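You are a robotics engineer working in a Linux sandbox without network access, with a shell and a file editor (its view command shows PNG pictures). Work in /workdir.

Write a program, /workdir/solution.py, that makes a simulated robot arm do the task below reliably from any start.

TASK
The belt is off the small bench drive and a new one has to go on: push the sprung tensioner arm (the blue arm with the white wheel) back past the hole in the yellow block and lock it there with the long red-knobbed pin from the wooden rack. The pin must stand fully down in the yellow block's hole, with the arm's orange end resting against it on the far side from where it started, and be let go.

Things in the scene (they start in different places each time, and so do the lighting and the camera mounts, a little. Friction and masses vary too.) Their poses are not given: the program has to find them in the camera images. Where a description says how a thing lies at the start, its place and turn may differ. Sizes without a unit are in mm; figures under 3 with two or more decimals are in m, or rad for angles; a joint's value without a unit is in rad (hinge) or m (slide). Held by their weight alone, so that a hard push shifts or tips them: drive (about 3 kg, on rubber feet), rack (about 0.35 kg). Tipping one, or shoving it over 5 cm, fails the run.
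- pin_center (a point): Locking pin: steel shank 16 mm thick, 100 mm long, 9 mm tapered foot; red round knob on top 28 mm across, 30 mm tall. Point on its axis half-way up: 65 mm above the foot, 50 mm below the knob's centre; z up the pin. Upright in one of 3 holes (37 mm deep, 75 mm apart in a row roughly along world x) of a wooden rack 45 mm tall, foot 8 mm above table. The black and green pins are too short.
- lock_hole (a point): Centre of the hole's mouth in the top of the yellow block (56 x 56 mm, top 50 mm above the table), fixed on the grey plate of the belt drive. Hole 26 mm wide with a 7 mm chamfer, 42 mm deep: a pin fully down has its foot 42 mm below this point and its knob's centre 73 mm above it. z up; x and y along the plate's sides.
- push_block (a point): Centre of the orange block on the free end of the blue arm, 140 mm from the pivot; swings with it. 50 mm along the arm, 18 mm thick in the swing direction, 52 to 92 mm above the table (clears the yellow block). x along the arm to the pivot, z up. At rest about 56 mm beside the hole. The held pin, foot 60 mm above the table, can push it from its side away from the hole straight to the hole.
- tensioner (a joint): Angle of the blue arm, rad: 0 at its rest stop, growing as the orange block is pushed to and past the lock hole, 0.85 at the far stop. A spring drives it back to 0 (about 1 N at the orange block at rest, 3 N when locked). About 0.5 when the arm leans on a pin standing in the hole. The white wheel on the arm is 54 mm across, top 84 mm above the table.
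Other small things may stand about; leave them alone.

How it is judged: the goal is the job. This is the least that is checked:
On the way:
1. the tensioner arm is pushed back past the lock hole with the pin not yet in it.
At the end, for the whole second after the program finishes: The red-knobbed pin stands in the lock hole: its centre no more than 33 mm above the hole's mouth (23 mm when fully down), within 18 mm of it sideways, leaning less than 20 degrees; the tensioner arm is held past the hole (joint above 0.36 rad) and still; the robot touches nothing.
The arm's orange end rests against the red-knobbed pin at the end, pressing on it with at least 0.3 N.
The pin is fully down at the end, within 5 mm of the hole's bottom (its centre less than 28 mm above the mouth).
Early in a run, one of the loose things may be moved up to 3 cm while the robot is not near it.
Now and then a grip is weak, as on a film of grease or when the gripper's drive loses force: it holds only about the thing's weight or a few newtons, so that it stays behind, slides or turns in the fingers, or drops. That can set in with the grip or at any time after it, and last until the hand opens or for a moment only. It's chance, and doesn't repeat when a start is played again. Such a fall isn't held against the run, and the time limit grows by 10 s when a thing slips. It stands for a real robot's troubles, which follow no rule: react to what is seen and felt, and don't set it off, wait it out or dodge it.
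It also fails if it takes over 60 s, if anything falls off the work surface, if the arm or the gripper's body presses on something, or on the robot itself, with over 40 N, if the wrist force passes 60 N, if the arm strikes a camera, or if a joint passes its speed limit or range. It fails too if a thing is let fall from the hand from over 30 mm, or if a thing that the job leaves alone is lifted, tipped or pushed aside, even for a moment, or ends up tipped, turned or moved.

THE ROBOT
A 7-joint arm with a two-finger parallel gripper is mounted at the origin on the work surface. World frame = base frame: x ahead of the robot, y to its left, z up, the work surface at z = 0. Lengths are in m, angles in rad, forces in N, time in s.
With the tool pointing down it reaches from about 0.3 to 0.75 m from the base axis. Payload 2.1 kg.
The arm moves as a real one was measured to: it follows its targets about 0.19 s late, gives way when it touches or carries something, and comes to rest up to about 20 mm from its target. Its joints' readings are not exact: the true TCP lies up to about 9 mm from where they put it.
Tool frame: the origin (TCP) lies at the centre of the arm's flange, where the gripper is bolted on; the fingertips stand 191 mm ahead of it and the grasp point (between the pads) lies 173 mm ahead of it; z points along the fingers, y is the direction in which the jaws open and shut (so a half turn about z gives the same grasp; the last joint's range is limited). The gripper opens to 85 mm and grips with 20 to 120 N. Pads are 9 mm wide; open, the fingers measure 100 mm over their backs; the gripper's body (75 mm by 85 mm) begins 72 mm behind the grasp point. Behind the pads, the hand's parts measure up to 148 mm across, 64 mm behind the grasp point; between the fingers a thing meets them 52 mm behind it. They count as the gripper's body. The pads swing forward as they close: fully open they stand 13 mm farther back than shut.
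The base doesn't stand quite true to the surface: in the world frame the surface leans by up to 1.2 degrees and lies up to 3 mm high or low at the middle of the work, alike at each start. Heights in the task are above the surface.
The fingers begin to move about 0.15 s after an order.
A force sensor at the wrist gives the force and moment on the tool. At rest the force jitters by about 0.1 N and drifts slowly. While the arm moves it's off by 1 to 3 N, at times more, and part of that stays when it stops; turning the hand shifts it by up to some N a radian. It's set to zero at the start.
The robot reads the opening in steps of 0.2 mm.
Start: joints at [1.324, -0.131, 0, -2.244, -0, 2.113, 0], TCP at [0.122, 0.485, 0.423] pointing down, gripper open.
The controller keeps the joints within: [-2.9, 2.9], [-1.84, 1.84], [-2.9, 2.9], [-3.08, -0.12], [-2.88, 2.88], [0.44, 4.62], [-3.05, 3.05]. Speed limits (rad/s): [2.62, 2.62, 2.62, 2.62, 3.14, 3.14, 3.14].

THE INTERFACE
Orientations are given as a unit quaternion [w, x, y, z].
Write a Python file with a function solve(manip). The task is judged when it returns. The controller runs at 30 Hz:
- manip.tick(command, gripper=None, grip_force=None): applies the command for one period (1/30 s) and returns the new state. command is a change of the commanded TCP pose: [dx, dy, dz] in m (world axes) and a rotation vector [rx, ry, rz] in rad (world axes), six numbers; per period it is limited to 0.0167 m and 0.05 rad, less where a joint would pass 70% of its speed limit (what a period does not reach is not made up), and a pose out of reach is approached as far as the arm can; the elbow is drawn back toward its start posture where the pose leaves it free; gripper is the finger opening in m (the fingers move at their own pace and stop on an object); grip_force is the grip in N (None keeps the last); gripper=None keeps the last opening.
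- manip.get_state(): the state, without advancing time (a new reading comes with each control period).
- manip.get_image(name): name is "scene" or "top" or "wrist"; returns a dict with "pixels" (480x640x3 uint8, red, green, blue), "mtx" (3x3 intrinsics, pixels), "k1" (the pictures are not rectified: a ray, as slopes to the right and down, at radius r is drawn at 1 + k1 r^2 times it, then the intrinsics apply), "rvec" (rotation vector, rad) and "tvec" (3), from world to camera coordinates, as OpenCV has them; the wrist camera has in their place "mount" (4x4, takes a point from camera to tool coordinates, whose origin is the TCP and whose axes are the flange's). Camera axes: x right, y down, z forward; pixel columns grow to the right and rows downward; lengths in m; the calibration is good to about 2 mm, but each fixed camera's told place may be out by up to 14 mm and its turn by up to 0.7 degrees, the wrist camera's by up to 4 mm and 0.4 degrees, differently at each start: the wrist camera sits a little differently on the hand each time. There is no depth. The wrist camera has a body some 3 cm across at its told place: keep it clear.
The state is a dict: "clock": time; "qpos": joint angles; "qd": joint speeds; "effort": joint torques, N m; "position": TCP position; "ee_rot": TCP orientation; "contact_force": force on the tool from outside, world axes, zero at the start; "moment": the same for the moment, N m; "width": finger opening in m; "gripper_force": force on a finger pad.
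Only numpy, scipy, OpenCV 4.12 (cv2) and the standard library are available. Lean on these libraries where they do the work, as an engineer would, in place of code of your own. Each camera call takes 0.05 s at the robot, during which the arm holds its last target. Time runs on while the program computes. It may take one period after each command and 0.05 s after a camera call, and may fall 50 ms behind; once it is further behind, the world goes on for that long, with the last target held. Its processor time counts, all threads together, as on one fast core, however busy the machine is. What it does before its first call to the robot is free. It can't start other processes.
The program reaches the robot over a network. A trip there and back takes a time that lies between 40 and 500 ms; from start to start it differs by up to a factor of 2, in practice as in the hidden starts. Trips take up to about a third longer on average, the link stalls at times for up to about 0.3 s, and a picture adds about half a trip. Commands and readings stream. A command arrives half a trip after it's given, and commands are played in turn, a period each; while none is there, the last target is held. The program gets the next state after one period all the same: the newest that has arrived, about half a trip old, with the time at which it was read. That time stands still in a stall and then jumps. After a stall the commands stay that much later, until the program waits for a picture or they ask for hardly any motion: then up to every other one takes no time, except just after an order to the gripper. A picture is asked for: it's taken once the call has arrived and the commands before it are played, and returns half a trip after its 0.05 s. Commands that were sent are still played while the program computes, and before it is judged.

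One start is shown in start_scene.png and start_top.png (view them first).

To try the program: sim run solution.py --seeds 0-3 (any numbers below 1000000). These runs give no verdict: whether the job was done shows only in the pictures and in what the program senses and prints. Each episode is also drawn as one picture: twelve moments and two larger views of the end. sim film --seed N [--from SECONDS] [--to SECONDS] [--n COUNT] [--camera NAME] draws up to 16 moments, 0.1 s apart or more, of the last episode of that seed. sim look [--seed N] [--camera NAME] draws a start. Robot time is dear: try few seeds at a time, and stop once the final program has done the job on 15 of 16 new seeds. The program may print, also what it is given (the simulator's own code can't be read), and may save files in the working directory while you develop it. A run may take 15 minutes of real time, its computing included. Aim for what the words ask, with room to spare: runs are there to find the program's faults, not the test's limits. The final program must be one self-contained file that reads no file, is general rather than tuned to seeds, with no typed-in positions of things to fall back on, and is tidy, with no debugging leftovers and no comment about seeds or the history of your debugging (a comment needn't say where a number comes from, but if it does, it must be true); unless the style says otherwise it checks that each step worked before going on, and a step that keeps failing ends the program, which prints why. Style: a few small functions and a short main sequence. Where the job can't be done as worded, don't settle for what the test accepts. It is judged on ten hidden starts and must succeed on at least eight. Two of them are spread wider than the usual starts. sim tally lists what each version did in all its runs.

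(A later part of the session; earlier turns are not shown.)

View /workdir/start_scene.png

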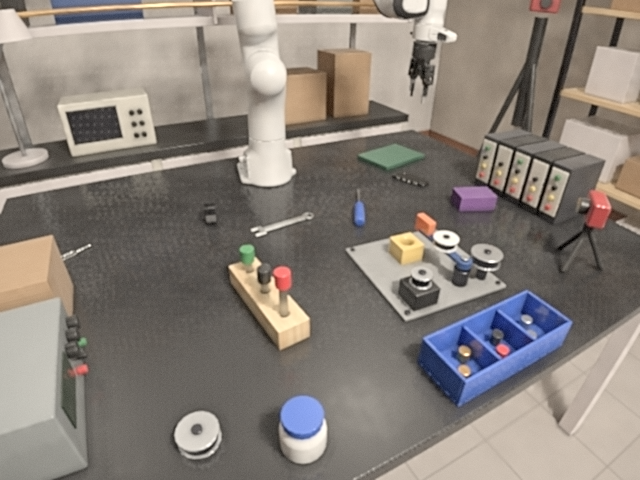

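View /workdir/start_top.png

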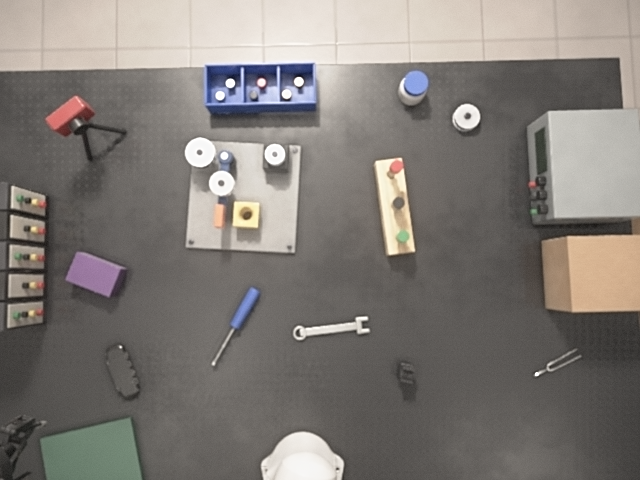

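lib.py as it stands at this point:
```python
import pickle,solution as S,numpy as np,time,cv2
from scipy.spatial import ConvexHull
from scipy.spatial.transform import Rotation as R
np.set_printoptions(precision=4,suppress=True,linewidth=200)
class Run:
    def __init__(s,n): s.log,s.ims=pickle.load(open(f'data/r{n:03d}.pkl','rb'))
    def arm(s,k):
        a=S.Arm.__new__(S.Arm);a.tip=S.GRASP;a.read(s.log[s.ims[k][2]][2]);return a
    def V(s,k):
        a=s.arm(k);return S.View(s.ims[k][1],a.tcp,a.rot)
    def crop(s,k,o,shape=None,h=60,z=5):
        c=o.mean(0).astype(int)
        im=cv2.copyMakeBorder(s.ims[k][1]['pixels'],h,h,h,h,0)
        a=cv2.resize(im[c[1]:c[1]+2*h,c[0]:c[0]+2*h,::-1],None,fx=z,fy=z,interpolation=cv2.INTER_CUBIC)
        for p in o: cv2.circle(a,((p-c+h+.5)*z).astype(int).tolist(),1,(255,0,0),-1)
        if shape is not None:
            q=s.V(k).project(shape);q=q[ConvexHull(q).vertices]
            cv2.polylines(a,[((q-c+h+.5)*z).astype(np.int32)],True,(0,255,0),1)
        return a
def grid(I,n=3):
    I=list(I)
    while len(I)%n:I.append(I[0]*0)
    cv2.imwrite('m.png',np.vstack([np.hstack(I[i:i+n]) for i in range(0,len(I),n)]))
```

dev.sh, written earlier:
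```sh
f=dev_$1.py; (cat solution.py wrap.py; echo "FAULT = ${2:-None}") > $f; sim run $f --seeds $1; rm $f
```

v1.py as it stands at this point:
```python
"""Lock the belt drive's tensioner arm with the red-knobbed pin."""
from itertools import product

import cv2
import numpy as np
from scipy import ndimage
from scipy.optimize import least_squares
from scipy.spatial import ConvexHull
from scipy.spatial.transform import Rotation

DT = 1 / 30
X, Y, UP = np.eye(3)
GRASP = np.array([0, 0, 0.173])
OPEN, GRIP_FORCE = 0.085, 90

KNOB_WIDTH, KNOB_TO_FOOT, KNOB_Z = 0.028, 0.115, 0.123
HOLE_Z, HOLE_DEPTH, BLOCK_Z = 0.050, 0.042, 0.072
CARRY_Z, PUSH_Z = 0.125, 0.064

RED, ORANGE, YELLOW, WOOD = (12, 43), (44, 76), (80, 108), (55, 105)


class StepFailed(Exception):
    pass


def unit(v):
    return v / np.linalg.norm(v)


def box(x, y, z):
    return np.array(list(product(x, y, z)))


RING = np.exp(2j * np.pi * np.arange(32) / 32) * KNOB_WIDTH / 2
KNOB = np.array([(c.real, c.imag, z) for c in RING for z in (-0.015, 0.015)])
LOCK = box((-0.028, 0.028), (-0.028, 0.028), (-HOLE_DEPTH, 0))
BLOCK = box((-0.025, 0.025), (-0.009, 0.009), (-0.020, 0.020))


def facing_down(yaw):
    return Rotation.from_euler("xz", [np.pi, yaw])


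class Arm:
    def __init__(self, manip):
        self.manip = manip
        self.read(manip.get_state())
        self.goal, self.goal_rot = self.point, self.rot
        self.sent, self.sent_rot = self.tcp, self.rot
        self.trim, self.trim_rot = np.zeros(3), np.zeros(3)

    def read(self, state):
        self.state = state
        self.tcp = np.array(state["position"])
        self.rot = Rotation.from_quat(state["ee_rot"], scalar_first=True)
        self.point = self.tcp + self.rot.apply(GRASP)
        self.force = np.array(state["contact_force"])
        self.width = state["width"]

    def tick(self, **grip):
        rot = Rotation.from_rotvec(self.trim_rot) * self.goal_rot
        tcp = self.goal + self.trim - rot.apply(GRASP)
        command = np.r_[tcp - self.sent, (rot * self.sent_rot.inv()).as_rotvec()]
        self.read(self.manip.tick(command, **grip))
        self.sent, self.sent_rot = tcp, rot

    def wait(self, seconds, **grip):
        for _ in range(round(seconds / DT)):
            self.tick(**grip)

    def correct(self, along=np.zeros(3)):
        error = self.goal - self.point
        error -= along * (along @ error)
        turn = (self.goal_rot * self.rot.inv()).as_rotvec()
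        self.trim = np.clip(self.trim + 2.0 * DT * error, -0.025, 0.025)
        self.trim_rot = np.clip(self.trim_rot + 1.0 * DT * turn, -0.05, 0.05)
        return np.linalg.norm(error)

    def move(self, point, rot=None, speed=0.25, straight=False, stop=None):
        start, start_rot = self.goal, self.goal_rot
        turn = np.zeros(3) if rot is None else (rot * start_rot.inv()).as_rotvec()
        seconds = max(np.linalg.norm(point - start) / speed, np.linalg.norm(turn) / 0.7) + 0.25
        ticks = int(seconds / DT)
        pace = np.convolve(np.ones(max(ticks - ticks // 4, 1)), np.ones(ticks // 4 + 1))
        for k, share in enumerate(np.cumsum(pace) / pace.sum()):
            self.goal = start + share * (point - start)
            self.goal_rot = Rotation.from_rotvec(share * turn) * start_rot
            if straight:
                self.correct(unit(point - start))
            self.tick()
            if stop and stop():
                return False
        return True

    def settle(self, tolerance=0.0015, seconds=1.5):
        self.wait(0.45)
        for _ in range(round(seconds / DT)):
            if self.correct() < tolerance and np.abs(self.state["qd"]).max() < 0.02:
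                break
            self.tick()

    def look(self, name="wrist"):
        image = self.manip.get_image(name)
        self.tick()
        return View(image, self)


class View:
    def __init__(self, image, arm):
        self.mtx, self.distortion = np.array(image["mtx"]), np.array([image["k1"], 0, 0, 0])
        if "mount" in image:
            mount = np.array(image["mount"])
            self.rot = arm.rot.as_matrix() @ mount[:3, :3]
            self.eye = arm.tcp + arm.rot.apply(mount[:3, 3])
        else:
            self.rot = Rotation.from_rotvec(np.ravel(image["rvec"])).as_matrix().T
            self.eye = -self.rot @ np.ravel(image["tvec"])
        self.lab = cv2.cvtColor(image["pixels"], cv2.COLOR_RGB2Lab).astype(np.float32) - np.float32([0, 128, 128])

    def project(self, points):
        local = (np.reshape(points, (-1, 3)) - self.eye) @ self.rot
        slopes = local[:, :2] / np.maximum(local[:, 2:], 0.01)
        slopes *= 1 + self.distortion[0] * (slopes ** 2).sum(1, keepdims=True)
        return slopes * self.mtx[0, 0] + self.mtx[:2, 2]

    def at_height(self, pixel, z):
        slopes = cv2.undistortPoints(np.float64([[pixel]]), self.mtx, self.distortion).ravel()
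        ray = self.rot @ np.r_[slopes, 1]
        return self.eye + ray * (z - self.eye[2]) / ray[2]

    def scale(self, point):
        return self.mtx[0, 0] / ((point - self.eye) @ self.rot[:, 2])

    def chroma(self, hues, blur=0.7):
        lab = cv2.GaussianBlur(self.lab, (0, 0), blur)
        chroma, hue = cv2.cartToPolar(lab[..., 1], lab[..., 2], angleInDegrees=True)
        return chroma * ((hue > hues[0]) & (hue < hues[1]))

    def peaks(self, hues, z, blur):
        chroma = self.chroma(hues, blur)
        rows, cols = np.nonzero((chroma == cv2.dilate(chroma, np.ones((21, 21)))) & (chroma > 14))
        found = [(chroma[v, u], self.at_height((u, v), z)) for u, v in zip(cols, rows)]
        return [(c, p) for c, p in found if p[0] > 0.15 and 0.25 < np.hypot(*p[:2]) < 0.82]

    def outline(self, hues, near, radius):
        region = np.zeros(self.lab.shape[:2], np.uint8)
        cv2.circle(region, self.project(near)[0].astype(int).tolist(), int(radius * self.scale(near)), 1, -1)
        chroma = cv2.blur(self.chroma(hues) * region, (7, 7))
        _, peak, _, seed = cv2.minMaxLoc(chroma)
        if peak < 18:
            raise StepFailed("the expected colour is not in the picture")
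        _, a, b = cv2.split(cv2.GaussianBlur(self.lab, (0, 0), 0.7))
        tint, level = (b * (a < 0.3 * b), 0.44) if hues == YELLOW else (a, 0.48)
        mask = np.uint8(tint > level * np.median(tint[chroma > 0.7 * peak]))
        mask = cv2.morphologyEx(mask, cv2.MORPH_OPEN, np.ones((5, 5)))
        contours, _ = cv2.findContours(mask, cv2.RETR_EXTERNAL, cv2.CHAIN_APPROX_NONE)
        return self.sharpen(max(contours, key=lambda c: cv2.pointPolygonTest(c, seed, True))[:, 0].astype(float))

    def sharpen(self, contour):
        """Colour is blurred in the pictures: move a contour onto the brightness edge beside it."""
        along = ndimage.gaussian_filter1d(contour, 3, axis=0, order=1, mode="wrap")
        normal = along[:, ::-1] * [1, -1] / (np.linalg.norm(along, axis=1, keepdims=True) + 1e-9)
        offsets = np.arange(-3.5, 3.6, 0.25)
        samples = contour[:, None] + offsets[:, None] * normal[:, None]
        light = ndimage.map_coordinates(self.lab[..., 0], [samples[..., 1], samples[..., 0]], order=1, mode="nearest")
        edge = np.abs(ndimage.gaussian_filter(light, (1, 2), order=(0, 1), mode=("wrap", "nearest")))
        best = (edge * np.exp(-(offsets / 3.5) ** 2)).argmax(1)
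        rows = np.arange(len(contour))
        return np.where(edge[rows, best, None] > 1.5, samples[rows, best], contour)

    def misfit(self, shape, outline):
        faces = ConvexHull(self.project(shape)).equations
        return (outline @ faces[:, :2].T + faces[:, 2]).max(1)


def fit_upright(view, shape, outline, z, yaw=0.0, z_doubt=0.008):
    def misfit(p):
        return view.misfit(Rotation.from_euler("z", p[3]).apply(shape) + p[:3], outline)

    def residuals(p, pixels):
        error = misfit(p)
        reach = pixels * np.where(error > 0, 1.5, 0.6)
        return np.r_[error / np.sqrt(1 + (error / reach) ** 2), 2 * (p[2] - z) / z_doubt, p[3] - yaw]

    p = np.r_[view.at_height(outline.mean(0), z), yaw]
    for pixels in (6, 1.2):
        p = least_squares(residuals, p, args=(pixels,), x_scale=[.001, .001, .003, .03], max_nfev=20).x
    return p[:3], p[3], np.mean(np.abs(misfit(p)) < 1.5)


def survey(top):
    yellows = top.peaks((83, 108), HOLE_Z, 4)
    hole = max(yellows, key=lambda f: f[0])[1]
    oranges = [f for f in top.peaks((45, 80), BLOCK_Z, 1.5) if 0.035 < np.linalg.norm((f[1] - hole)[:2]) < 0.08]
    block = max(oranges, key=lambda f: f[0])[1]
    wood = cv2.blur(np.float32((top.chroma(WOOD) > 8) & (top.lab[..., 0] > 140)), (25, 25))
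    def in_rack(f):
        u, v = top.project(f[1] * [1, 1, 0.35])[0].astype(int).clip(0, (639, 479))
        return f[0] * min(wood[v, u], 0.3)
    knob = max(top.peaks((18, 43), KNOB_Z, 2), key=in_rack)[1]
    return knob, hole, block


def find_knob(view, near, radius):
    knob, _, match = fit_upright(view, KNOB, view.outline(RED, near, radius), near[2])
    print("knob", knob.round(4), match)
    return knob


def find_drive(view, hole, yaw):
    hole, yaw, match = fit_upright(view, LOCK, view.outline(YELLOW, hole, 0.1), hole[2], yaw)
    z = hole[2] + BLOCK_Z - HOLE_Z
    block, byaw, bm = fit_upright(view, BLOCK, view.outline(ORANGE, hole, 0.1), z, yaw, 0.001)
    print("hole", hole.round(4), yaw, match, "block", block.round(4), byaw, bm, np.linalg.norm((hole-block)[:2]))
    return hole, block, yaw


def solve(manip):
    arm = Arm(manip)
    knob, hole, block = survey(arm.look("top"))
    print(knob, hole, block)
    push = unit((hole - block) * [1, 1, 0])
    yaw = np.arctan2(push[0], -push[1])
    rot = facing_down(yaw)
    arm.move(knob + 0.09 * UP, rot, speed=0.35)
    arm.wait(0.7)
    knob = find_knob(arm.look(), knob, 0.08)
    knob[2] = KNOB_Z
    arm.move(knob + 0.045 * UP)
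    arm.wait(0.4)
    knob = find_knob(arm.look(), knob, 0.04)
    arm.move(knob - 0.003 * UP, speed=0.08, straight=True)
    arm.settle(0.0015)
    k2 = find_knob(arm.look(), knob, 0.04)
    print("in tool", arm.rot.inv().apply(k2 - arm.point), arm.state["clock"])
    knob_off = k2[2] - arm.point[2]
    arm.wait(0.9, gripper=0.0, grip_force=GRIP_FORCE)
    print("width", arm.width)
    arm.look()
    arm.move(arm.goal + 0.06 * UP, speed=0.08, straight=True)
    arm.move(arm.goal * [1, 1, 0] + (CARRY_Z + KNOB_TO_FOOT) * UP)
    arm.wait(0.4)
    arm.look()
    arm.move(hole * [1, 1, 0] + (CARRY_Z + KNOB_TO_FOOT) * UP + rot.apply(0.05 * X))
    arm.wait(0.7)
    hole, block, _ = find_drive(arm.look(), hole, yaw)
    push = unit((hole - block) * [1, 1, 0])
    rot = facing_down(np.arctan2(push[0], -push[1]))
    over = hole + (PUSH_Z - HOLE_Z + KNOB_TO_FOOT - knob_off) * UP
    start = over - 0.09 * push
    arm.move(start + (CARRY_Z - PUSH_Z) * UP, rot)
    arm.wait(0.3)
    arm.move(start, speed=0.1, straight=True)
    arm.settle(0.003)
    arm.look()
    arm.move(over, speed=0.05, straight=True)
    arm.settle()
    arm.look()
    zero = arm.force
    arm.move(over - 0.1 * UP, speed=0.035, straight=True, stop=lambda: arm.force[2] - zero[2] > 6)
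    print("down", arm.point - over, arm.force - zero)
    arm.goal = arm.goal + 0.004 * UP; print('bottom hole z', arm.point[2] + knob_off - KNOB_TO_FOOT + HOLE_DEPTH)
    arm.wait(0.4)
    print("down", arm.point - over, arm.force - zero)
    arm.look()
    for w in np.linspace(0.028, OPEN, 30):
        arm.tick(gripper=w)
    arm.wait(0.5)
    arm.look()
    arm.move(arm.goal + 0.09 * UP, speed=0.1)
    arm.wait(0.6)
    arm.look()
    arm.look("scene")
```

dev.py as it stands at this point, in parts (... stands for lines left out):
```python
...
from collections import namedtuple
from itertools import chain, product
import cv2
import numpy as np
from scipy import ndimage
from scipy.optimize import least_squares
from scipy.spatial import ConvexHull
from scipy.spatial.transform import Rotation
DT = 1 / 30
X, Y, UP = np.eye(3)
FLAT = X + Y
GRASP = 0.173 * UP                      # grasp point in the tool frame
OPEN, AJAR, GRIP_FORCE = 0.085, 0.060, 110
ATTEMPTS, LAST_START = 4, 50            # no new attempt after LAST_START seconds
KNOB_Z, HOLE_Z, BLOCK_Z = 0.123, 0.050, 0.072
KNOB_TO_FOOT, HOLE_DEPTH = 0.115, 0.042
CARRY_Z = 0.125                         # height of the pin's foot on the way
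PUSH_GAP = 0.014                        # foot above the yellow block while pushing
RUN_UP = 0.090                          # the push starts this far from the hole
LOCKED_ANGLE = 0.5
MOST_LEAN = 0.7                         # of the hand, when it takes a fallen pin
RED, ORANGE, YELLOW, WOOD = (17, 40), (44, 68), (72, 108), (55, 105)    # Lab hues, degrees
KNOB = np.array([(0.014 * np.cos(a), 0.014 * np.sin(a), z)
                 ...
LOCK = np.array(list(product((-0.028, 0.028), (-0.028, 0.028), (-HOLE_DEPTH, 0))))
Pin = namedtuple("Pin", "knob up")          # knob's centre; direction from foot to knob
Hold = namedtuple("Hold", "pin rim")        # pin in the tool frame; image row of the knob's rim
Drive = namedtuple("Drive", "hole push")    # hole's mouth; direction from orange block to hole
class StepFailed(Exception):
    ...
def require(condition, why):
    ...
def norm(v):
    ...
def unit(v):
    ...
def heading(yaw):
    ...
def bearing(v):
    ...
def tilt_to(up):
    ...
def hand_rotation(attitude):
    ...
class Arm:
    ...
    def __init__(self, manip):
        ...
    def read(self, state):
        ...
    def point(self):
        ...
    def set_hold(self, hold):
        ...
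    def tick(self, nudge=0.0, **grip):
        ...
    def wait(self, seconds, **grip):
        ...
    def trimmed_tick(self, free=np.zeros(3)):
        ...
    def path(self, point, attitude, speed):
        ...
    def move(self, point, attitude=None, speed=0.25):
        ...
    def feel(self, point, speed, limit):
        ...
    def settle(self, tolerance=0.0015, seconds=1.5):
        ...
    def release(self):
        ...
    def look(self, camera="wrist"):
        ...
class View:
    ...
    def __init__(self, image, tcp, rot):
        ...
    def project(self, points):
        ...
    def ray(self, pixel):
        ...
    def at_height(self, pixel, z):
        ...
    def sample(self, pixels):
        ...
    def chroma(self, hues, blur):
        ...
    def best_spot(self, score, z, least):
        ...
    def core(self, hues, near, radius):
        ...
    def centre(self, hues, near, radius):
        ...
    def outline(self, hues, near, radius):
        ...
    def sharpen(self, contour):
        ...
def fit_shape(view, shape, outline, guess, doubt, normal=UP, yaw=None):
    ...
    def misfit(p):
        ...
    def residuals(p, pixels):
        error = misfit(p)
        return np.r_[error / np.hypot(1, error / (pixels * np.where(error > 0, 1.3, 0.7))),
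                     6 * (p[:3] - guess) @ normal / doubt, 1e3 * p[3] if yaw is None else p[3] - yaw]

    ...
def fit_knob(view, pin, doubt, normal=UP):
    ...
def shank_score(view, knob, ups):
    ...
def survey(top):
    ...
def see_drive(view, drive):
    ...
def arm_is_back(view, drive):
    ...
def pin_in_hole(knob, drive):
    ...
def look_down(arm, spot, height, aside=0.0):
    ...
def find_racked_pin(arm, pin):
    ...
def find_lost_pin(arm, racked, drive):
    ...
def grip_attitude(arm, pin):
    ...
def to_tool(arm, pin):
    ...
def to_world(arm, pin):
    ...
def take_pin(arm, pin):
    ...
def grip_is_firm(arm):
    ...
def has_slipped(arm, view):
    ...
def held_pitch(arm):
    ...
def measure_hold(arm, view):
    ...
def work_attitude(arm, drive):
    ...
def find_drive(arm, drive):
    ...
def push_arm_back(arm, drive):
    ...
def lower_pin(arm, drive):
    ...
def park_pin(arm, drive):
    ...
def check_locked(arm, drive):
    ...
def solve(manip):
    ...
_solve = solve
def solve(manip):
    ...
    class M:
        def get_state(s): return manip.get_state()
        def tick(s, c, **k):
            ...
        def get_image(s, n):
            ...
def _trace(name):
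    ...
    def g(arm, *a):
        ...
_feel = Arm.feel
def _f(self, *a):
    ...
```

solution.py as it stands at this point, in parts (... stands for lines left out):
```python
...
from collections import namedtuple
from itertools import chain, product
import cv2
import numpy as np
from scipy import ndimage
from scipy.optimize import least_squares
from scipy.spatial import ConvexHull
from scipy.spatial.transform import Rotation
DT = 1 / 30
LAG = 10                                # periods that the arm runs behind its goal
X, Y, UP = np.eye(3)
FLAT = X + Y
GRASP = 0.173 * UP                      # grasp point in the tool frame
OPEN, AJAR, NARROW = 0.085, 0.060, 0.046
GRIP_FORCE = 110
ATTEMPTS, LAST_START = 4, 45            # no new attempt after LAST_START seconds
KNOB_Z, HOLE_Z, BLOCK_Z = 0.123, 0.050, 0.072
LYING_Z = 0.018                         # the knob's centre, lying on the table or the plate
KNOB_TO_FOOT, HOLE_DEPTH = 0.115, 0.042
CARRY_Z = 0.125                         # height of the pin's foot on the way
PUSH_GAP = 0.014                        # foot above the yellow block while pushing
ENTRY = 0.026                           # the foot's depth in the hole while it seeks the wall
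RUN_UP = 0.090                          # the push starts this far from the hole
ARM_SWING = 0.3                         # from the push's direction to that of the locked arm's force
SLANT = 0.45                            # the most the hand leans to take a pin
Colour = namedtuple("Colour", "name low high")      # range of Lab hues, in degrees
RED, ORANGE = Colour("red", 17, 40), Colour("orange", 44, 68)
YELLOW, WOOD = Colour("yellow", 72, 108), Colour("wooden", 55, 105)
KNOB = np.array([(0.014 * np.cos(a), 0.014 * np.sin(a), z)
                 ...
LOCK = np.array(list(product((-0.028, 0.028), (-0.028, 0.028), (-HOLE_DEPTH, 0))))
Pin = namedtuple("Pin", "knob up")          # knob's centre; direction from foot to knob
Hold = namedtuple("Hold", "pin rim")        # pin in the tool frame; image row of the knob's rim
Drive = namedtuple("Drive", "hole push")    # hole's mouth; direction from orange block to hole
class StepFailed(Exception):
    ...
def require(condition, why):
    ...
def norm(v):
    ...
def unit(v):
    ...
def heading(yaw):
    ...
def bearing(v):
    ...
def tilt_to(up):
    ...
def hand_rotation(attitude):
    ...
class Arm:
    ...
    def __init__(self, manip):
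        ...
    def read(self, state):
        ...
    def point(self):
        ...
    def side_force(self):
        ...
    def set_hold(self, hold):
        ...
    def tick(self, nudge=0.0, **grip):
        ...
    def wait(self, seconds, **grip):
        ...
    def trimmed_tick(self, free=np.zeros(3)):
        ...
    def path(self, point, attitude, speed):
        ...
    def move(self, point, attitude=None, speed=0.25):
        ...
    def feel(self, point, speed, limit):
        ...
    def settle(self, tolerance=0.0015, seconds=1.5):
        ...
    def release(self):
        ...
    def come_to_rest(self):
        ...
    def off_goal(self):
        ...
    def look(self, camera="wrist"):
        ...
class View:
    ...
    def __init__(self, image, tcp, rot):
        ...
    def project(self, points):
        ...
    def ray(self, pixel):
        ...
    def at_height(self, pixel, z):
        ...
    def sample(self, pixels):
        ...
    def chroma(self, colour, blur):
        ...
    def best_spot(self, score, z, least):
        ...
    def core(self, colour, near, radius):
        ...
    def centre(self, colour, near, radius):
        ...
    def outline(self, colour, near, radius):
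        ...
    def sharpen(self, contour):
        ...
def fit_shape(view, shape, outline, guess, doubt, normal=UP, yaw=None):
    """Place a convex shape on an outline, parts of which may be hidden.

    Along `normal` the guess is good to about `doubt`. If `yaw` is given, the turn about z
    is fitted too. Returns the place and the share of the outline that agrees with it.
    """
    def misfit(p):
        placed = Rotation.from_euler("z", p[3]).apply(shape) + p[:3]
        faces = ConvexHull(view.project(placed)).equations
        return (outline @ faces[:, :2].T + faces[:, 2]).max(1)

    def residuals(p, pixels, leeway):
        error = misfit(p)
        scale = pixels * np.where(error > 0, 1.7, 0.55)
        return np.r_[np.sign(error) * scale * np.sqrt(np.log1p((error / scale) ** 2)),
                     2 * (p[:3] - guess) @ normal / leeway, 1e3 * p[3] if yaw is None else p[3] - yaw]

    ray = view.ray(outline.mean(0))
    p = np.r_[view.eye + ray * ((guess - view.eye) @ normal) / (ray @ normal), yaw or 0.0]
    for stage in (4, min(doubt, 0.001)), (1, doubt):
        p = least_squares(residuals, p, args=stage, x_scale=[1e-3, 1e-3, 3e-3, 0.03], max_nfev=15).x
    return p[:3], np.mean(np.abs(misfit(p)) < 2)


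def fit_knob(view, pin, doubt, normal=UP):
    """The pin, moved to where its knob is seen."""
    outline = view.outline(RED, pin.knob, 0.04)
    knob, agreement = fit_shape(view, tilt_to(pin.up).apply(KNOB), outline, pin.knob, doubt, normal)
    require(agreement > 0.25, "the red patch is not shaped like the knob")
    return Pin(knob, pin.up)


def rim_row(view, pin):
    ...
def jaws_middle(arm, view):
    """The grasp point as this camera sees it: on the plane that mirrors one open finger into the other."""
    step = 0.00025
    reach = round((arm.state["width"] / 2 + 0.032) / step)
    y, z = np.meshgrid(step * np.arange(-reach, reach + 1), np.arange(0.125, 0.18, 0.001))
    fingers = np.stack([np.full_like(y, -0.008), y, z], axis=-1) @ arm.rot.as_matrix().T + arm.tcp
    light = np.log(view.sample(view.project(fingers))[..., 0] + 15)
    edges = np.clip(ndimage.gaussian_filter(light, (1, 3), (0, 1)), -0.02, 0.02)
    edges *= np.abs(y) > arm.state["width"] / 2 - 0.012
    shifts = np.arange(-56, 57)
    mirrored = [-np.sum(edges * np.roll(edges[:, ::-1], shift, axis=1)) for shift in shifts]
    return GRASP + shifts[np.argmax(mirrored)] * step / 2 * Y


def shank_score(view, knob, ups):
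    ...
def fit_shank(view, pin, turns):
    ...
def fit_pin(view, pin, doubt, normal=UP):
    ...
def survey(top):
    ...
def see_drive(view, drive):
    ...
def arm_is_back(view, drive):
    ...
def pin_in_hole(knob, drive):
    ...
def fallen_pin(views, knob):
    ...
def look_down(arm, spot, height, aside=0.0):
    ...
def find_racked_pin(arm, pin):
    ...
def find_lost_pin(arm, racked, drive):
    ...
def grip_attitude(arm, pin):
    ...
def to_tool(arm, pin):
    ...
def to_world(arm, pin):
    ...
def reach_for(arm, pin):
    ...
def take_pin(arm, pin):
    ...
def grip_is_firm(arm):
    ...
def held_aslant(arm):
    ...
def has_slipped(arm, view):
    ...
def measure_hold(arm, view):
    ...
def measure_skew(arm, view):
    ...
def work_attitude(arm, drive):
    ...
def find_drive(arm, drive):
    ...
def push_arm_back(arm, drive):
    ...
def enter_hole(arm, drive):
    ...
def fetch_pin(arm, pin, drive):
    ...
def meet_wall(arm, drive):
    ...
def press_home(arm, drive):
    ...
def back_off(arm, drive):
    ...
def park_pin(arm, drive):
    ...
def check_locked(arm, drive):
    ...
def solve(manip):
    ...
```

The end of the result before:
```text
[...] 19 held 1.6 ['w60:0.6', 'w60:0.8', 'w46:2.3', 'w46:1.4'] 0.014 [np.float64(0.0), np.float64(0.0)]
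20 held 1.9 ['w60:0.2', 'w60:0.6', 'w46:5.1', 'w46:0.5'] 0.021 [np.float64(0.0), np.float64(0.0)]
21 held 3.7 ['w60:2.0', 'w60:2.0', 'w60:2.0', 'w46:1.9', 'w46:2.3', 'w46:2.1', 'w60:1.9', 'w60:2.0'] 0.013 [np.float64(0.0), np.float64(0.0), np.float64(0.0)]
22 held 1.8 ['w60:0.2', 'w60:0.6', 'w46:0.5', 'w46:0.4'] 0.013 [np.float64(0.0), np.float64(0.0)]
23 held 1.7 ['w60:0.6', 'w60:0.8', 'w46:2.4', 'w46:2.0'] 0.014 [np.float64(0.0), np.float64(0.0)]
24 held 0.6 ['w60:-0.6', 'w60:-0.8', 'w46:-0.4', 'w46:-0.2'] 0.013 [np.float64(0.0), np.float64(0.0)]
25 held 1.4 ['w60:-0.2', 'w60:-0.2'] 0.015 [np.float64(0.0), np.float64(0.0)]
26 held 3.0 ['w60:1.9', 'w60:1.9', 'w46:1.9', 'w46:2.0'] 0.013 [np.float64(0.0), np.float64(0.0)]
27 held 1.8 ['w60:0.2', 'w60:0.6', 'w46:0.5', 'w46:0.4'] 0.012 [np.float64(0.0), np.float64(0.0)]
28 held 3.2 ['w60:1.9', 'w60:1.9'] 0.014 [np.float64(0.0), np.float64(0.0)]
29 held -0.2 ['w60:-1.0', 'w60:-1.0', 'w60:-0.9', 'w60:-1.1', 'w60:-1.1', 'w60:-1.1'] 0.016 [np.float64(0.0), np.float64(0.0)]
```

```bash
cd /workdir && python3 - <<'E'
s=open('solution.py').read()
def rep(a,b):
    global s
    assert s.count(a)==1,a
    s=s.replace(a,b)
rep("    def residuals(p, pixels, leeway):","    def residuals(p, pixels):")
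rep("@ normal / leeway, 1e3","@ normal / doubt, 1e3")
rep("""    for stage in (4, min(doubt, 0.001)), (1, doubt):
        p = least_squares(residuals, p, args=stage, x_scale""","""    for pixels in (4, 1):
        p = least_squares(residuals, p, args=(pixels,), x_scale""")
rep("""    outline = view.outline(RED, pin.knob, 0.04)
    knob, agreement = fit_shape(view, tilt_to(pin.up).apply(KNOB), outline, pin.knob, doubt, normal)
""","""    shape, outline = tilt_to(pin.up).apply(KNOB), view.outline(RED, pin.knob, 0.04)
    knob, agreement = fit_shape(view, shape, outline, pin.knob, doubt, normal)
    if agreement < 0.55 and doubt > 0.001:      # a ragged outline does not tell the distance
        knob, agreement = fit_shape(view, shape, outline, pin.knob, 0.001, normal)
""")
rep("np.full_like(y, -0.008), y, z","0 * y, y, z")
open('solution.py','w').write(s)
E
cat > t4.py <<'E'
from lib import *
from scipy import ndimage
import itertools
D=[]
for n in range(8,30):
    r=Run(n)
    ks=[k for k,i in enumerate(r.ims) if i[0]=='wrist' and i[2]<len(r.log)]
    g=[k for k in ks if r.log[r.ims[k][2]][2]['width']<.035][0]; a=r.arm(g)
    t=S.to_tool(a,S.fit_knob(r.V(g),S.Pin(a.point,S.UP),0.001)).knob[1]
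    D+=[(r.arm(k),r.V(k),t) for k in ks if .04<r.log[r.ims[k][2]][2]['width']<.07]
def jm(arm,view,x,z0,z1,clip,out,inn):
    step = 0.00025
    reach = round((arm.state["width"] / 2 + out) / step)
    y, z = np.meshgrid(step * np.arange(-reach, reach + 1), np.arange(z0, z1, 0.001))
    fingers = np.stack([0*y+x, y, z], axis=-1) @ arm.rot.as_matrix().T + arm.tcp
    light = np.log(view.sample(view.project(fingers))[..., 0] + 15)
    edges = np.clip(ndimage.gaussian_filter(light, (1, 3), (0, 1)), -clip, clip)
    edges *= np.abs(y) > arm.state["width"] / 2 - inn
    shifts = np.arange(-56, 57)
    m = [-np.sum(edges * np.roll(edges[:, ::-1], shift, axis=1)) for shift in shifts]
    return shifts[np.argmax(m)]*step/2
for p in itertools.product([0],[.1,.125],[.16,.18],[.008,.02],[.032,.05],[.012,.03]):
    e=np.array([jm(a,v,*p)-t for a,v,t in D])*1e3
    print(p,round(np.median(e),2),round(np.std(e),2),np.sort(np.abs(e-np.median(e)))[-4:].round(1))
E
python3 t4.py
```

```text
(0, 0.1, 0.16, 0.008, 0.032, 0.012) 0.08 1.58 [5.7 5.7 5.8 6.2]
(0, 0.1, 0.16, 0.008, 0.032, 0.03) 0.12 1.89 [5.6 5.6 6.3 6.8]
(0, 0.1, 0.16, 0.008, 0.05, 0.012) 0.25 1.65 [6.  6.3 6.3 6.4]
(0, 0.1, 0.16, 0.008, 0.05, 0.03) 0.36 1.85 [6.  6.2 6.4 6.9]
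(0, 0.1, 0.16, 0.02, 0.032, 0.012) -0.01 1.02 [2.2 3.6 5.4 5.5]
(0, 0.1, 0.16, 0.02, 0.032, 0.03) 0.04 1.64 [5.5 5.5 5.5 7.2]
(0, 0.1, 0.16, 0.02, 0.05, 0.012) 0.25 1.63 [6.  6.  6.4 6.5]
(0, 0.1, 0.16, 0.02, 0.05, 0.03) 0.33 1.75 [6.  6.  6.5 6.5]
(0, 0.1, 0.18, 0.008, 0.032, 0.012) -0.08 1.45 [5.3 5.3 6.2 7.1]
(0, 0.1, 0.18, 0.008, 0.032, 0.03) -0.11 1.88 [5.4 5.4 5.6 6.3]
(0, 0.1, 0.18, 0.008, 0.05, 0.012) 0.16 1.82 [5.9 6.3 6.3 6.3]
(0, 0.1, 0.18, 0.008, 0.05, 0.03) 0.16 1.72 [5.7 5.7 5.7 6.3]
(0, 0.1, 0.18, 0.02, 0.032, 0.012) -0.17 0.99 [1.6 1.9 5.2 7.1]
(0, 0.1, 0.18, 0.02, 0.032, 0.03) -0.13 1.59 [5.2 5.5 7.  7.3]
(0, 0.1, 0.18, 0.02, 0.05, 0.012) 0.12 0.98 [1.7 1.9 5.4 6.6]
(0, 0.1, 0.18, 0.02, 0.05, 0.03) 0.12 1.16 [4.2 4.4 5.7 6.5]
(0, 0.125, 0.16, 0.008, 0.032, 0.012) -0.12 1.57 [5.4 5.6 5.6 5.8]
(0, 0.125, 0.16, 0.008, 0.032, 0.03) -0.08 1.98 [5.4 5.6 5.8 6.7]
(0, 0.125, 0.16, 0.008, 0.05, 0.012) 0.24 1.55 [4.4 6.  6.2 8.5]
(0, 0.125, 0.16, 0.008, 0.05, 0.03) 0.21 1.66 [5.7 5.8 5.8 5.8]
(0, 0.125, 0.16, 0.02, 0.032, 0.012) -0.14 1.06 [2.  4.6 5.4 5.4]
(0, 0.125, 0.16, 0.02, 0.032, 0.03) -0.13 1.76 [5.4 6.1 6.7 7.3]
(0, 0.125, 0.16, 0.02, 0.05, 0.012) 0.17 1.19 [4.5 4.6 5.7 6. ]
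(0, 0.125, 0.16, 0.02, 0.05, 0.03) 0.21 1.69 [5.1 6.4 7.  9. ]
(0, 0.125, 0.18, 0.008, 0.032, 0.012) -0.25 1.38 [5.  5.1 5.1 5.5]
(0, 0.125, 0.18, 0.008, 0.032, 0.03) -0.33 1.96 [5.2 5.7 5.8 5.9]
(0, 0.125, 0.18, 0.008, 0.05, 0.012) -0.05 1.18 [4.7 4.8 4.9 5.3]
(0, 0.125, 0.18, 0.008, 0.05, 0.03) -0.14 1.88 [5.4 5.6 5.7 6. ]
(0, 0.125, 0.18, 0.02, 0.032, 0.012) -0.25 0.9 [2.1 2.1 5.  5.1]
(0, 0.125, 0.18, 0.02, 0.032, 0.03) -0.26 1.59 [5.2 5.5 6.  7.5]
(0, 0.125, 0.18, 0.02, 0.05, 0.012) -0.17 1.06 [2.2 4.9 5.2 5.5]
(0, 0.125, 0.18, 0.02, 0.05, 0.03) -0.19 1.67 [5.2 5.6 6.  7.4]
```

```bash
cd /workdir && python3 - <<'E'
s=open('t4.py').read()
s=s.replace("out,inn):","out,inn,mode):").replace("    shifts =","    if mode==1: edges=np.abs(edges)\n    shifts =").replace("m = [-np.sum","m = [(1 if mode else -1)*np.sum")
s=s.replace("[0],[.1,.125],[.16,.18],[.008,.02],[.032,.05],[.012,.03]","[0],[.1,.125],[.185],[.02,.04,1],[.032,.05],[.004,.012],[0,1]")
open('t4.py','w').write(s)
E
python3 t4.py
```

```text
(0, 0.1, 0.185, 0.02, 0.032, 0.004, 0) -0.33 0.83 [0.9 2.2 2.3 6.8]
(0, 0.1, 0.185, 0.02, 0.032, 0.004, 1) -0.2 1.09 [2.4 2.4 2.5 2.5]
(0, 0.1, 0.185, 0.02, 0.032, 0.012, 0) -0.25 0.96 [1.1 2.  5.1 6.9]
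(0, 0.1, 0.185, 0.02, 0.032, 0.012, 1) 0.14 1.45 [6.  6.  6.7 7.1]
(0, 0.1, 0.185, 0.02, 0.05, 0.004, 0) 0.08 0.99 [1.9 2.  5.4 6.7]
(0, 0.1, 0.185, 0.02, 0.05, 0.004, 1) 0.33 0.53 [1.1 2.  2.  2.1]
(0, 0.1, 0.185, 0.02, 0.05, 0.012, 0) 0.08 0.7 [1.1 1.8 1.9 5.2]
(0, 0.1, 0.185, 0.02, 0.05, 0.012, 1) 0.49 0.94 [2.1 3.7 4.  6. ]
(0, 0.1, 0.185, 0.04, 0.032, 0.004, 0) -0.33 0.85 [0.8 2.2 2.4 6.9]
(0, 0.1, 0.185, 0.04, 0.032, 0.004, 1) 0.17 0.45 [0.8 0.8 2.1 2.2]
(0, 0.1, 0.185, 0.04, 0.032, 0.012, 0) -0.25 0.84 [1.  2.1 2.2 7. ]
(0, 0.1, 0.185, 0.04, 0.032, 0.012, 1) 0.3 0.97 [2.1 2.3 3.8 7.3]
(0, 0.1, 0.185, 0.04, 0.05, 0.004, 0) 0.04 0.94 [1.  1.3 5.3 6.8]
(0, 0.1, 0.185, 0.04, 0.05, 0.004, 1) 0.37 0.45 [0.9 0.9 0.9 2.4]
(0, 0.1, 0.185, 0.04, 0.05, 0.012, 0) 0.05 0.68 [1.  1.3 1.9 5.3]
(0, 0.1, 0.185, 0.04, 0.05, 0.012, 1) 0.46 0.56 [0.8 0.8 1.4 3.8]
(0, 0.1, 0.185, 1, 0.032, 0.004, 0) -0.12 1.14 [1.5 1.7 7.4 7.4]
(0, 0.1, 0.185, 1, 0.032, 0.004, 1) 0.18 0.47 [0.9 1.9 2.  2.2]
(0, 0.1, 0.185, 1, 0.032, 0.012, 0) -0.07 0.96 [1.5 1.9 3.8 7.4]
(0, 0.1, 0.185, 1, 0.032, 0.012, 1) 0.21 1.21 [2.1 4.9 7.1 7.1]
(0, 0.1, 0.185, 1, 0.05, 0.004, 0) 0.17 1.22 [1.2 5.5 6.8 7.4]
(0, 0.1, 0.185, 1, 0.05, 0.004, 1) 0.37 0.5 [1.1 1.1 2.1 2.2]
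(0, 0.1, 0.185, 1, 0.05, 0.012, 0) 0.2 1.18 [4.1 5.1 5.5 6.7]
(0, 0.1, 0.185, 1, 0.05, 0.012, 1) 0.43 0.52 [1.1 1.3 2.2 2.2]
(0, 0.125, 0.185, 0.02, 0.032, 0.004, 0) -0.33 0.74 [2.  2.3 2.3 5.2]
(0, 0.125, 0.185, 0.02, 0.032, 0.004, 1) -0.08 0.79 [2.2 2.2 2.8 2.8]
(0, 0.125, 0.185, 0.02, 0.032, 0.012, 0) -0.29 0.72 [2.  2.1 2.2 5.1]
(0, 0.125, 0.185, 0.02, 0.032, 0.012, 1) 0.12 1.26 [4.2 4.4 6.  6.8]
(0, 0.125, 0.185, 0.02, 0.05, 0.004, 0) -0.21 0.51 [1.7 2.  2.2 2.2]
(0, 0.125, 0.185, 0.02, 0.05, 0.004, 1) 0.17 0.65 [1.8 1.9 2.1 2.2]
(0, 0.125, 0.185, 0.02, 0.05, 0.012, 0) -0.21 0.78 [2.  2.2 2.2 5.6]
(0, 0.125, 0.185, 0.02, 0.05, 0.012, 1) 0.27 1.27 [2.  4.5 7.3 7.3]
(0, 0.125, 0.185, 0.04, 0.032, 0.004, 0) -0.33 0.91 [2.  2.3 2.4 7.3]
(0, 0.125, 0.185, 0.04, 0.032, 0.004, 1) 0.0 0.51 [1.2 1.2 2.  2.1]
(0, 0.125, 0.185, 0.04, 0.032, 0.012, 0) -0.33 0.49 [1.3 2.  2.3 2.3]
(0, 0.125, 0.185, 0.04, 0.032, 0.012, 1) 0.05 0.74 [1.8 2.1 3.4 3.7]
(0, 0.125, 0.185, 0.04, 0.05, 0.004, 0) -0.2 0.49 [0.9 2.  2.2 2.3]
(0, 0.125, 0.185, 0.04, 0.05, 0.004, 1) 0.21 0.53 [1.  1.  2.2 2.3]
(0, 0.125, 0.185, 0.04, 0.05, 0.012, 0) -0.2 0.48 [1.2 1.9 2.2 2.2]
(0, 0.125, 0.185, 0.04, 0.05, 0.012, 1) 0.21 0.75 [2.  2.2 3.6 3.7]
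(0, 0.125, 0.185, 1, 0.032, 0.004, 0) -0.08 1.16 [1.4 2.3 7.4 7.6]
(0, 0.125, 0.185, 1, 0.032, 0.004, 1) 0.18 0.43 [0.8 0.9 1.9 2.1]
(0, 0.125, 0.185, 1, 0.032, 0.012, 0) -0.08 0.93 [1.5 2.3 3.  7.4]
(0, 0.125, 0.185, 1, 0.032, 0.012, 1) 0.18 0.56 [1.  1.9 1.9 3.4]
(0, 0.125, 0.185, 1, 0.05, 0.004, 0) 0.05 0.89 [1.4 1.9 2.2 7.4]
(0, 0.125, 0.185, 1, 0.05, 0.004, 1) 0.3 0.47 [0.8 0.8 2.1 2.3]
(0, 0.125, 0.185, 1, 0.05, 0.012, 0) 0.05 0.91 [1.5 1.9 2.2 7.6]
(0, 0.125, 0.185, 1, 0.05, 0.012, 1) 0.29 0.58 [0.8 2.1 2.1 3.5]
```

```bash
cd /workdir && python3 - <<'E'
s=open('solution.py').read()
def rep(a,b):
    global s
    assert s.count(a)==1,a
    s=s.replace(a,b)
rep("np.arange(0.125, 0.18, 0.001)","np.arange(0.125, 0.185, 0.001)")
rep("""    edges = np.clip(ndimage.gaussian_filter(light, (1, 3), (0, 1)), -0.02, 0.02)
    edges *= np.abs(y) > arm.state["width"] / 2 - 0.012
""","""    edges = np.abs(ndimage.gaussian_filter(light, (1, 3), (0, 1))) * (np.abs(y) > pad - 0.004)
""")
rep("""    step = 0.00025
    reach = round((arm.state["width"] / 2 + 0.032) / step)
""","""    step, pad = 0.00025, arm.state["width"] / 2
    reach = round((pad + 0.032) / step)
""")
rep("mirrored = [-np.sum","mirrored = [np.sum")
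open('solution.py','w').write(s)
E
(bash dev.sh 14 > o1 2>&1 &  bash dev.sh 19 > o2 2>&1 & wait); cat o1 o2; sim tally | tail -3
```

```text
seed 14: ran (40.0 s, 0.31 s of it while the program computed)
  peaks (forces smoothed over 0.04 s; joint_speed as a share of its limit): {'wrist_N': 6.11, 'joint_speed': 0.44}
  printed:
      5.1 find_racked_pin tip [ 0.6163 -0.3163  0.2128] w 0.0855 Pin(knob=array([ 0.5751, -0.3324,  0.123 ]), up=array([0., 0., 1.])) 
     11.0 take_pin tip [ 0.5756 -0.3304  0.01  ] w 0.0248  (array([ 0.0015, -0.0002, -0.0045]), array([ 0.0131,  0.    , -0.9999]), 352.9)
     17.4 find_drive tip [0.5166 0.029  0.1203] w 0.0248 Drive(hole=array([ 0.5585, -0.0475,  0.0503]), push=array([ 0.472 , -0.8816, -0.    ])) 
    Attempt 1 failed at 21.6 s: the pin slipped while pushing.
     23.6 back_off tip [0.5135 0.0279 0.0753] w 0.0195  
     24.6 measure_hold tip [0.5215 0.0319 0.1268] w 0.0195  (array([-0.0061, -0.0002, -0.0025]), array([-0.0769, -0.0056, -0.997 ]), 334.3)
     24.6 find_drive tip [0.5215 0.0319 0.1268] w 0.0195 Drive(hole=array([ 0.5585, -0.0469,  0.0506]), push=array([ 0.4694, -0.883 , -0.    ])) 
     29.0 push_arm_back tip [ 0.5572 -0.0407  0.063 ] w 0.0195  
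     31.8 enter_hole tip [ 0.5581 -0.0462  0.0278] w 0.0195  
     33.9 meet_wall tip [ 0.5529 -0.0393  0.0251] w 0.0195  
     35.4   felt (0.025, 7) [ 0.5523 -0.0401  0.0102]
     37.0 press_home tip [ 0.5692 -0.0375  0.1528] w 0.0850  
    FINAL knob offset mm 14.8 dz -0.9
     38.5 check_locked tip [ 0.6007 -0.0277  0.2208] w 0.0850  
    The tensioner is locked.
    saved data/r031.pkl clock 38.5167
seed 14 drawn, picture: /workdir/pics/film_33_14.png
1 run
seed 19: ran (32.47 s, 0.16 s of it while the program computed)
  peaks (forces smoothed over 0.04 s; joint_speed as a share of its limit): {'wrist_N': 6.54, 'joint_speed': 0.37}
  printed:
      5.0 find_racked_pin tip [ 0.5217 -0.2633  0.2157] w 0.0855 Pin(knob=array([ 0.466 , -0.2933,  0.123 ]), up=array([0., 0., 1.])) 
     11.7 take_pin tip [ 0.4674 -0.2895  0.006 ] w 0.0246  (array([-0.0012,  0.0031, -0.0035]), array([ 0.0109,  0.    , -0.9999]), 348.1)
     18.7 find_drive tip [0.4873 0.3504 0.1219] w 0.0245 Drive(hole=array([0.4673, 0.2635, 0.0501]), push=array([-0.1418, -0.9899, -0.    ])) 
     22.8 push_arm_back tip [0.4674 0.2802 0.0644] w 0.0245  
     25.0 enter_hole tip [0.4651 0.2641 0.0313] w 0.0245  
     26.7 meet_wall tip [0.4652 0.2746 0.0235] w 0.0245  
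     27.9   felt (0.025, 7) [0.4644 0.2741 0.0095]
     29.4 press_home tip [0.4754 0.2762 0.1458] w 0.0850  
    FINAL knob offset mm 12.2 dz 2.3
     31.0 check_locked tip [0.5178 0.2601 0.2116] w 0.0850  
    The tensioner is locked.
    saved data/r030.pkl clock 31.0083
seed 19 drawn, picture: /workdir/pics/film_32_19.png
1 run
version 23, dev_14.py: 2 runs, on seeds 14,19; peak wrist force 11 N, highest fall 0 mm, largest shift of a thing to be left alone 4 mm
version 24, dev_14.py: 2 runs, on seeds 14,19; peak wrist force 6 N, highest fall 0 mm, largest shift of a thing to be left alone 0 mm
The program as it stands hasn't run.
```

```bash
cd /workdir && cat > t5.py <<'E'
from lib import *
r=Run(31)
for c,k,s in r.log:
    if 19.3<s['clock']<21.2: print(f"{s['clock']:.2f}",np.round(s['contact_force'],1),np.round(s['moment'],2),round(s['width'],4),round(s['gripper_force'],1))
I=[]
for n in [8,9,10,11,12,13,15,16,18,19,20,24,25,26,28,29,30,31]:
    r=Run(n)
    ks=[k for k,i in enumerate(r.ims) if i[0]=='wrist' and i[2]<len(r.log)]
    g=[k for k in ks if r.log[r.ims[k][2]][2]['width']<.035][0]; a=r.arm(g)
    t=S.to_tool(a,S.fit_knob(r.V(g),S.Pin(a.point,S.UP),0.001)).knob
    a2=r.arm(g-1);v=r.V(g-1);t2=S.to_tool(a2,S.fit_knob(v,S.Pin(a.point,S.UP),0.001)).knob
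    print(n,(t*1e3).round(1),(t2*1e3).round(1),a.state['width'],a.state['gripper_force'])
    # rectified onto the plane z = 0.186 of the tool
    y,x=np.meshgrid(np.arange(.045,-.045,-.00025),np.arange(-.02,.02,.00025))
    px=v.project(np.stack([x,y,0*x+.186],-1)@a2.rot.as_matrix().T+a2.tcp).astype(np.float32)
    im=cv2.remap(r.ims[g-1][1]['pixels'][...,::-1],px,None,cv2.INTER_CUBIC)
    im=cv2.convertScaleAbs(im,alpha=1.4)
    for xx in(-.0045,.0045): im[int((xx+.02)/.00025),::3]=(0,255,0)
    cv2.putText(im,str(n),(5,15),0,.5,(0,255,255));I.append(im)
grid(I,4)
E
python3 t5.py
```

View /workdir/m.png

```text
19.32 [ 0.1  0.4 -1.7] [-0.   -0.02  0.  ] 0.0195 96.8
19.37 [-0.1  0.4 -1.5] [ 0.02 -0.02 -0.01] 0.0195 96.8
19.38 [-0.1  0.4 -1.9] [ 0.01 -0.01 -0.01] 0.0195 96.8
19.41 [-0.2  0.5 -1.5] [ 0.02 -0.01  0.01] 0.0195 96.8
19.46 [-0.2  0.3 -1.4] [ 0.02 -0.01 -0.  ] 0.0195 96.8
19.50 [-0.2  0.8 -1.8] [ 0.01 -0.01 -0.  ] 0.0195 96.8
19.53 [-0.5  0.4 -1.8] [ 0.02 -0.01  0.  ] 0.0195 96.8
19.57 [-0.6  0.4 -1.8] [ 0.01 -0.01  0.  ] 0.0195 96.8
19.60 [-0.4  1.  -1.9] [ 0.01 -0.02 -0.01] 0.0195 96.9
19.63 [-0.4  0.7 -1.7] [ 0.02 -0.01 -0.01] 0.0195 96.9
19.67 [-0.3  0.8 -1.8] [ 0.01 -0.02 -0.  ] 0.0195 96.9
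19.70 [-0.   0.6 -2.5] [ 0.01  0.   -0.  ] 0.0195 96.8
19.73 [-0.2  0.7 -2. ] [ 0.01 -0.   -0.01] 0.0195 96.8
19.76 [-0.3  0.5 -1.9] [ 0.  0. -0.] 0.0195 96.8
19.79 [-0.9  0.7 -2. ] [ 0.01  0.01 -0.  ] 0.0195 96.8
19.82 [-0.9  1.9 -2.3] [ 0.41  0.21 -0.  ] 0.0195 97.0
19.87 [-0.8  1.8 -1.9] [ 0.44  0.24 -0.01] 0.0195 97.0
19.90 [-0.5  2.3 -1. ] [ 0.45  0.28 -0.01] 0.0195 97.0
19.93 [-0.9  1.9 -1.5] [ 0.46  0.3  -0.01] 0.0195 97.0
19.97 [-1.6  1.6 -1.3] [ 0.48  0.32 -0.  ] 0.0195 97.0
19.99 [-1.2  1.8 -1.6] [ 0.48  0.33 -0.  ] 0.0195 97.0
20.02 [-1.4  2.4 -2. ] [ 0.5   0.35 -0.01] 0.0195 97.0
20.06 [-1.3  2.8 -1.6] [ 0.51  0.37 -0.01] 0.0195 97.0
20.09 [-1.4  2.2 -1.6] [ 0.52  0.38 -0.01] 0.0195 97.0
20.12 [-1.6  1.8 -1. ] [0.54 0.4  0.  ] 0.0195 97.0
20.16 [-1.3  2.  -1.2] [0.55 0.42 0.01] 0.0195 97.0
20.19 [-1.2  2.1 -1.6] [ 0.57  0.44 -0.  ] 0.0195 97.0
20.21 [-1.1  2.  -1.3] [ 0.57  0.45 -0.01] 0.0195 97.0
20.27 [-1.1  1.9 -1.7] [0.6  0.48 0.  ] 0.0195 97.0
20.30 [-1.2  2.9 -2.1] [0.62 0.5  0.  ] 0.0195 97.0
20.33 [-1.   1.9 -1.4] [0.63 0.5  0.  ] 0.0195 97.0
20.37 [-1.6  2.6 -1.7] [0.65 0.52 0.  ] 0.0195 97.0
20.39 [-1.7  2.9 -0.8] [0.66 0.52 0.01] 0.0195 97.0
20.43 [-1.4  2.4 -1.5] [0.68 0.52 0.01] 0.0195 97.0
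20.47 [-1.7  3.  -1.6] [0.7  0.51 0.  ] 0.0195 97.0
20.48 [-1.8  2.7 -2. ] [ 0.73  0.51 -0.  ] 0.0195 97.0
20.53 [-1.2  2.4 -1.3] [0.78 0.47 0.  ] 0.0195 96.9
20.54 [-1.1  2.5 -1.3] [0.8  0.46 0.01] 0.0195 96.9
20.57 [-0.7  2.8 -1.2] [0.8  0.45 0.01] 0.0195 97.0
20.62 [-0.7  2.3 -1. ] [0.9  0.41 0.01] 0.0195 97.2
20.66 [-0.4  3.  -1.5] [0.9  0.43 0.02] 0.0195 97.2
20.70 [-1.1  2.5 -1.5] [0.91 0.46 0.02] 0.0195 97.2
20.73 [-1.1  3.  -1.7] [0.91 0.49 0.02] 0.0195 97.3
20.77 [-1.9  2.7 -2. ] [0.92 0.52 0.02] 0.0195 97.4
20.79 [-1.7  2.9 -2.1] [0.91 0.54 0.03] 0.0195 97.3
20.83 [-1.5  2.8 -1.4] [0.9  0.54 0.02] 0.0195 97.4
20.86 [-1.4  2.7 -1.7] [0.91 0.55 0.02] 0.0195 97.4
20.89 [-1.2  2.7 -1.8] [0.9  0.56 0.02] 0.0195 97.4
20.93 [-1.5  2.4 -1.8] [0.89 0.58 0.02] 0.0195 97.4
20.97 [-1.4  2.9 -2.2] [0.89 0.58 0.03] 0.0195 97.4
21.00 [-1.7  2.9 -2.3] [0.88 0.58 0.01] 0.0195 97.4
21.02 [-1.7  2.6 -1.9] [0.89 0.58 0.02] 0.0195 97.4
21.07 [-1.5  2.7 -1.8] [0.88 0.58 0.02] 0.0195 97.4
21.10 [-1.3  2.8 -1.8] [0.88 0.58 0.02] 0.0195 97.4
21.12 [-1.5  2.8 -2.2] [0.87 0.58 0.02] 0.0195 97.4
21.16 [-1.8  2.5 -2.2] [0.83 0.57 0.02] 0.0195 97.4
8 [  1.5   1.9 173.5] [  1.1  -1.6 172.7] 0.024613000000000003 108.2458336453783
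9 [  0.   -0.9 171. ] [  0.4  -0.6 170.7] 0.024764 108.07413036960497
10 [  3.4   3.1 171.6] [  3.3  -1.1 170.7] 0.025066 108.48091550022218
11 [  0.9  -0.2 171.6] [  1.3  -0.2 171.6] 0.023858 106.64294067946003
12 [  5.1   1.7 170.3] [  3.9  -0.9 168.4] 0.025368 108.3424989328887
13 [  1.7  -1.1 170.5] [  2.2  -1.1 170.3] 0.024915000000000003 108.55807570402249
15 [  0.5   3.6 171.5] [  1.    1.3 171.9] 0.02416 107.05585415803625
16 [ -0.2   4.5 170.6] [  0.5  -3.7 171.1] 0.024764 107.85998869980368
18 [  2.1  -0.4 170.4] [  2.5  -1.3 170.7] 0.024915000000000003 108.32283003448538
19 [  1.1   1.6 171.7] [  1.4  -0.8 171. ] 0.025066 108.55584631903184
20 [  0.4   1.9 171.3] [  1.3  -1.4 171.3] 0.024009000000000003 108.16250669789952
24 [  2.6   0.6 170.3] [  2.4  -0.1 169.7] 0.024462 108.47179263708313
25 [  3.9   1.4 170.3] [  3.6  -1.2 169.1] 0.025217000000000003 108.37584540424359
26 [ -9.1   3.  170.6] [  3.5  -1.  171.1] 0.017516 89.53185081481934
28 [  3.7   3.2 171.9] [  3.6  -1.1 171.2] 0.025217000000000003 108.38388963638863
29 [  2.1  -0.2 170. ] [  2.2  -1.2 170.7] 0.024764 108.30482035416935
30 [  0.8   3.2 172.6] [  0.1   3.2 171.2] 0.024613000000000003 108.5478249654443
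31 [  2.1  -0.2 170. ] [  2.3  -1.1 170.7] 0.024764 108.31646296523104
```

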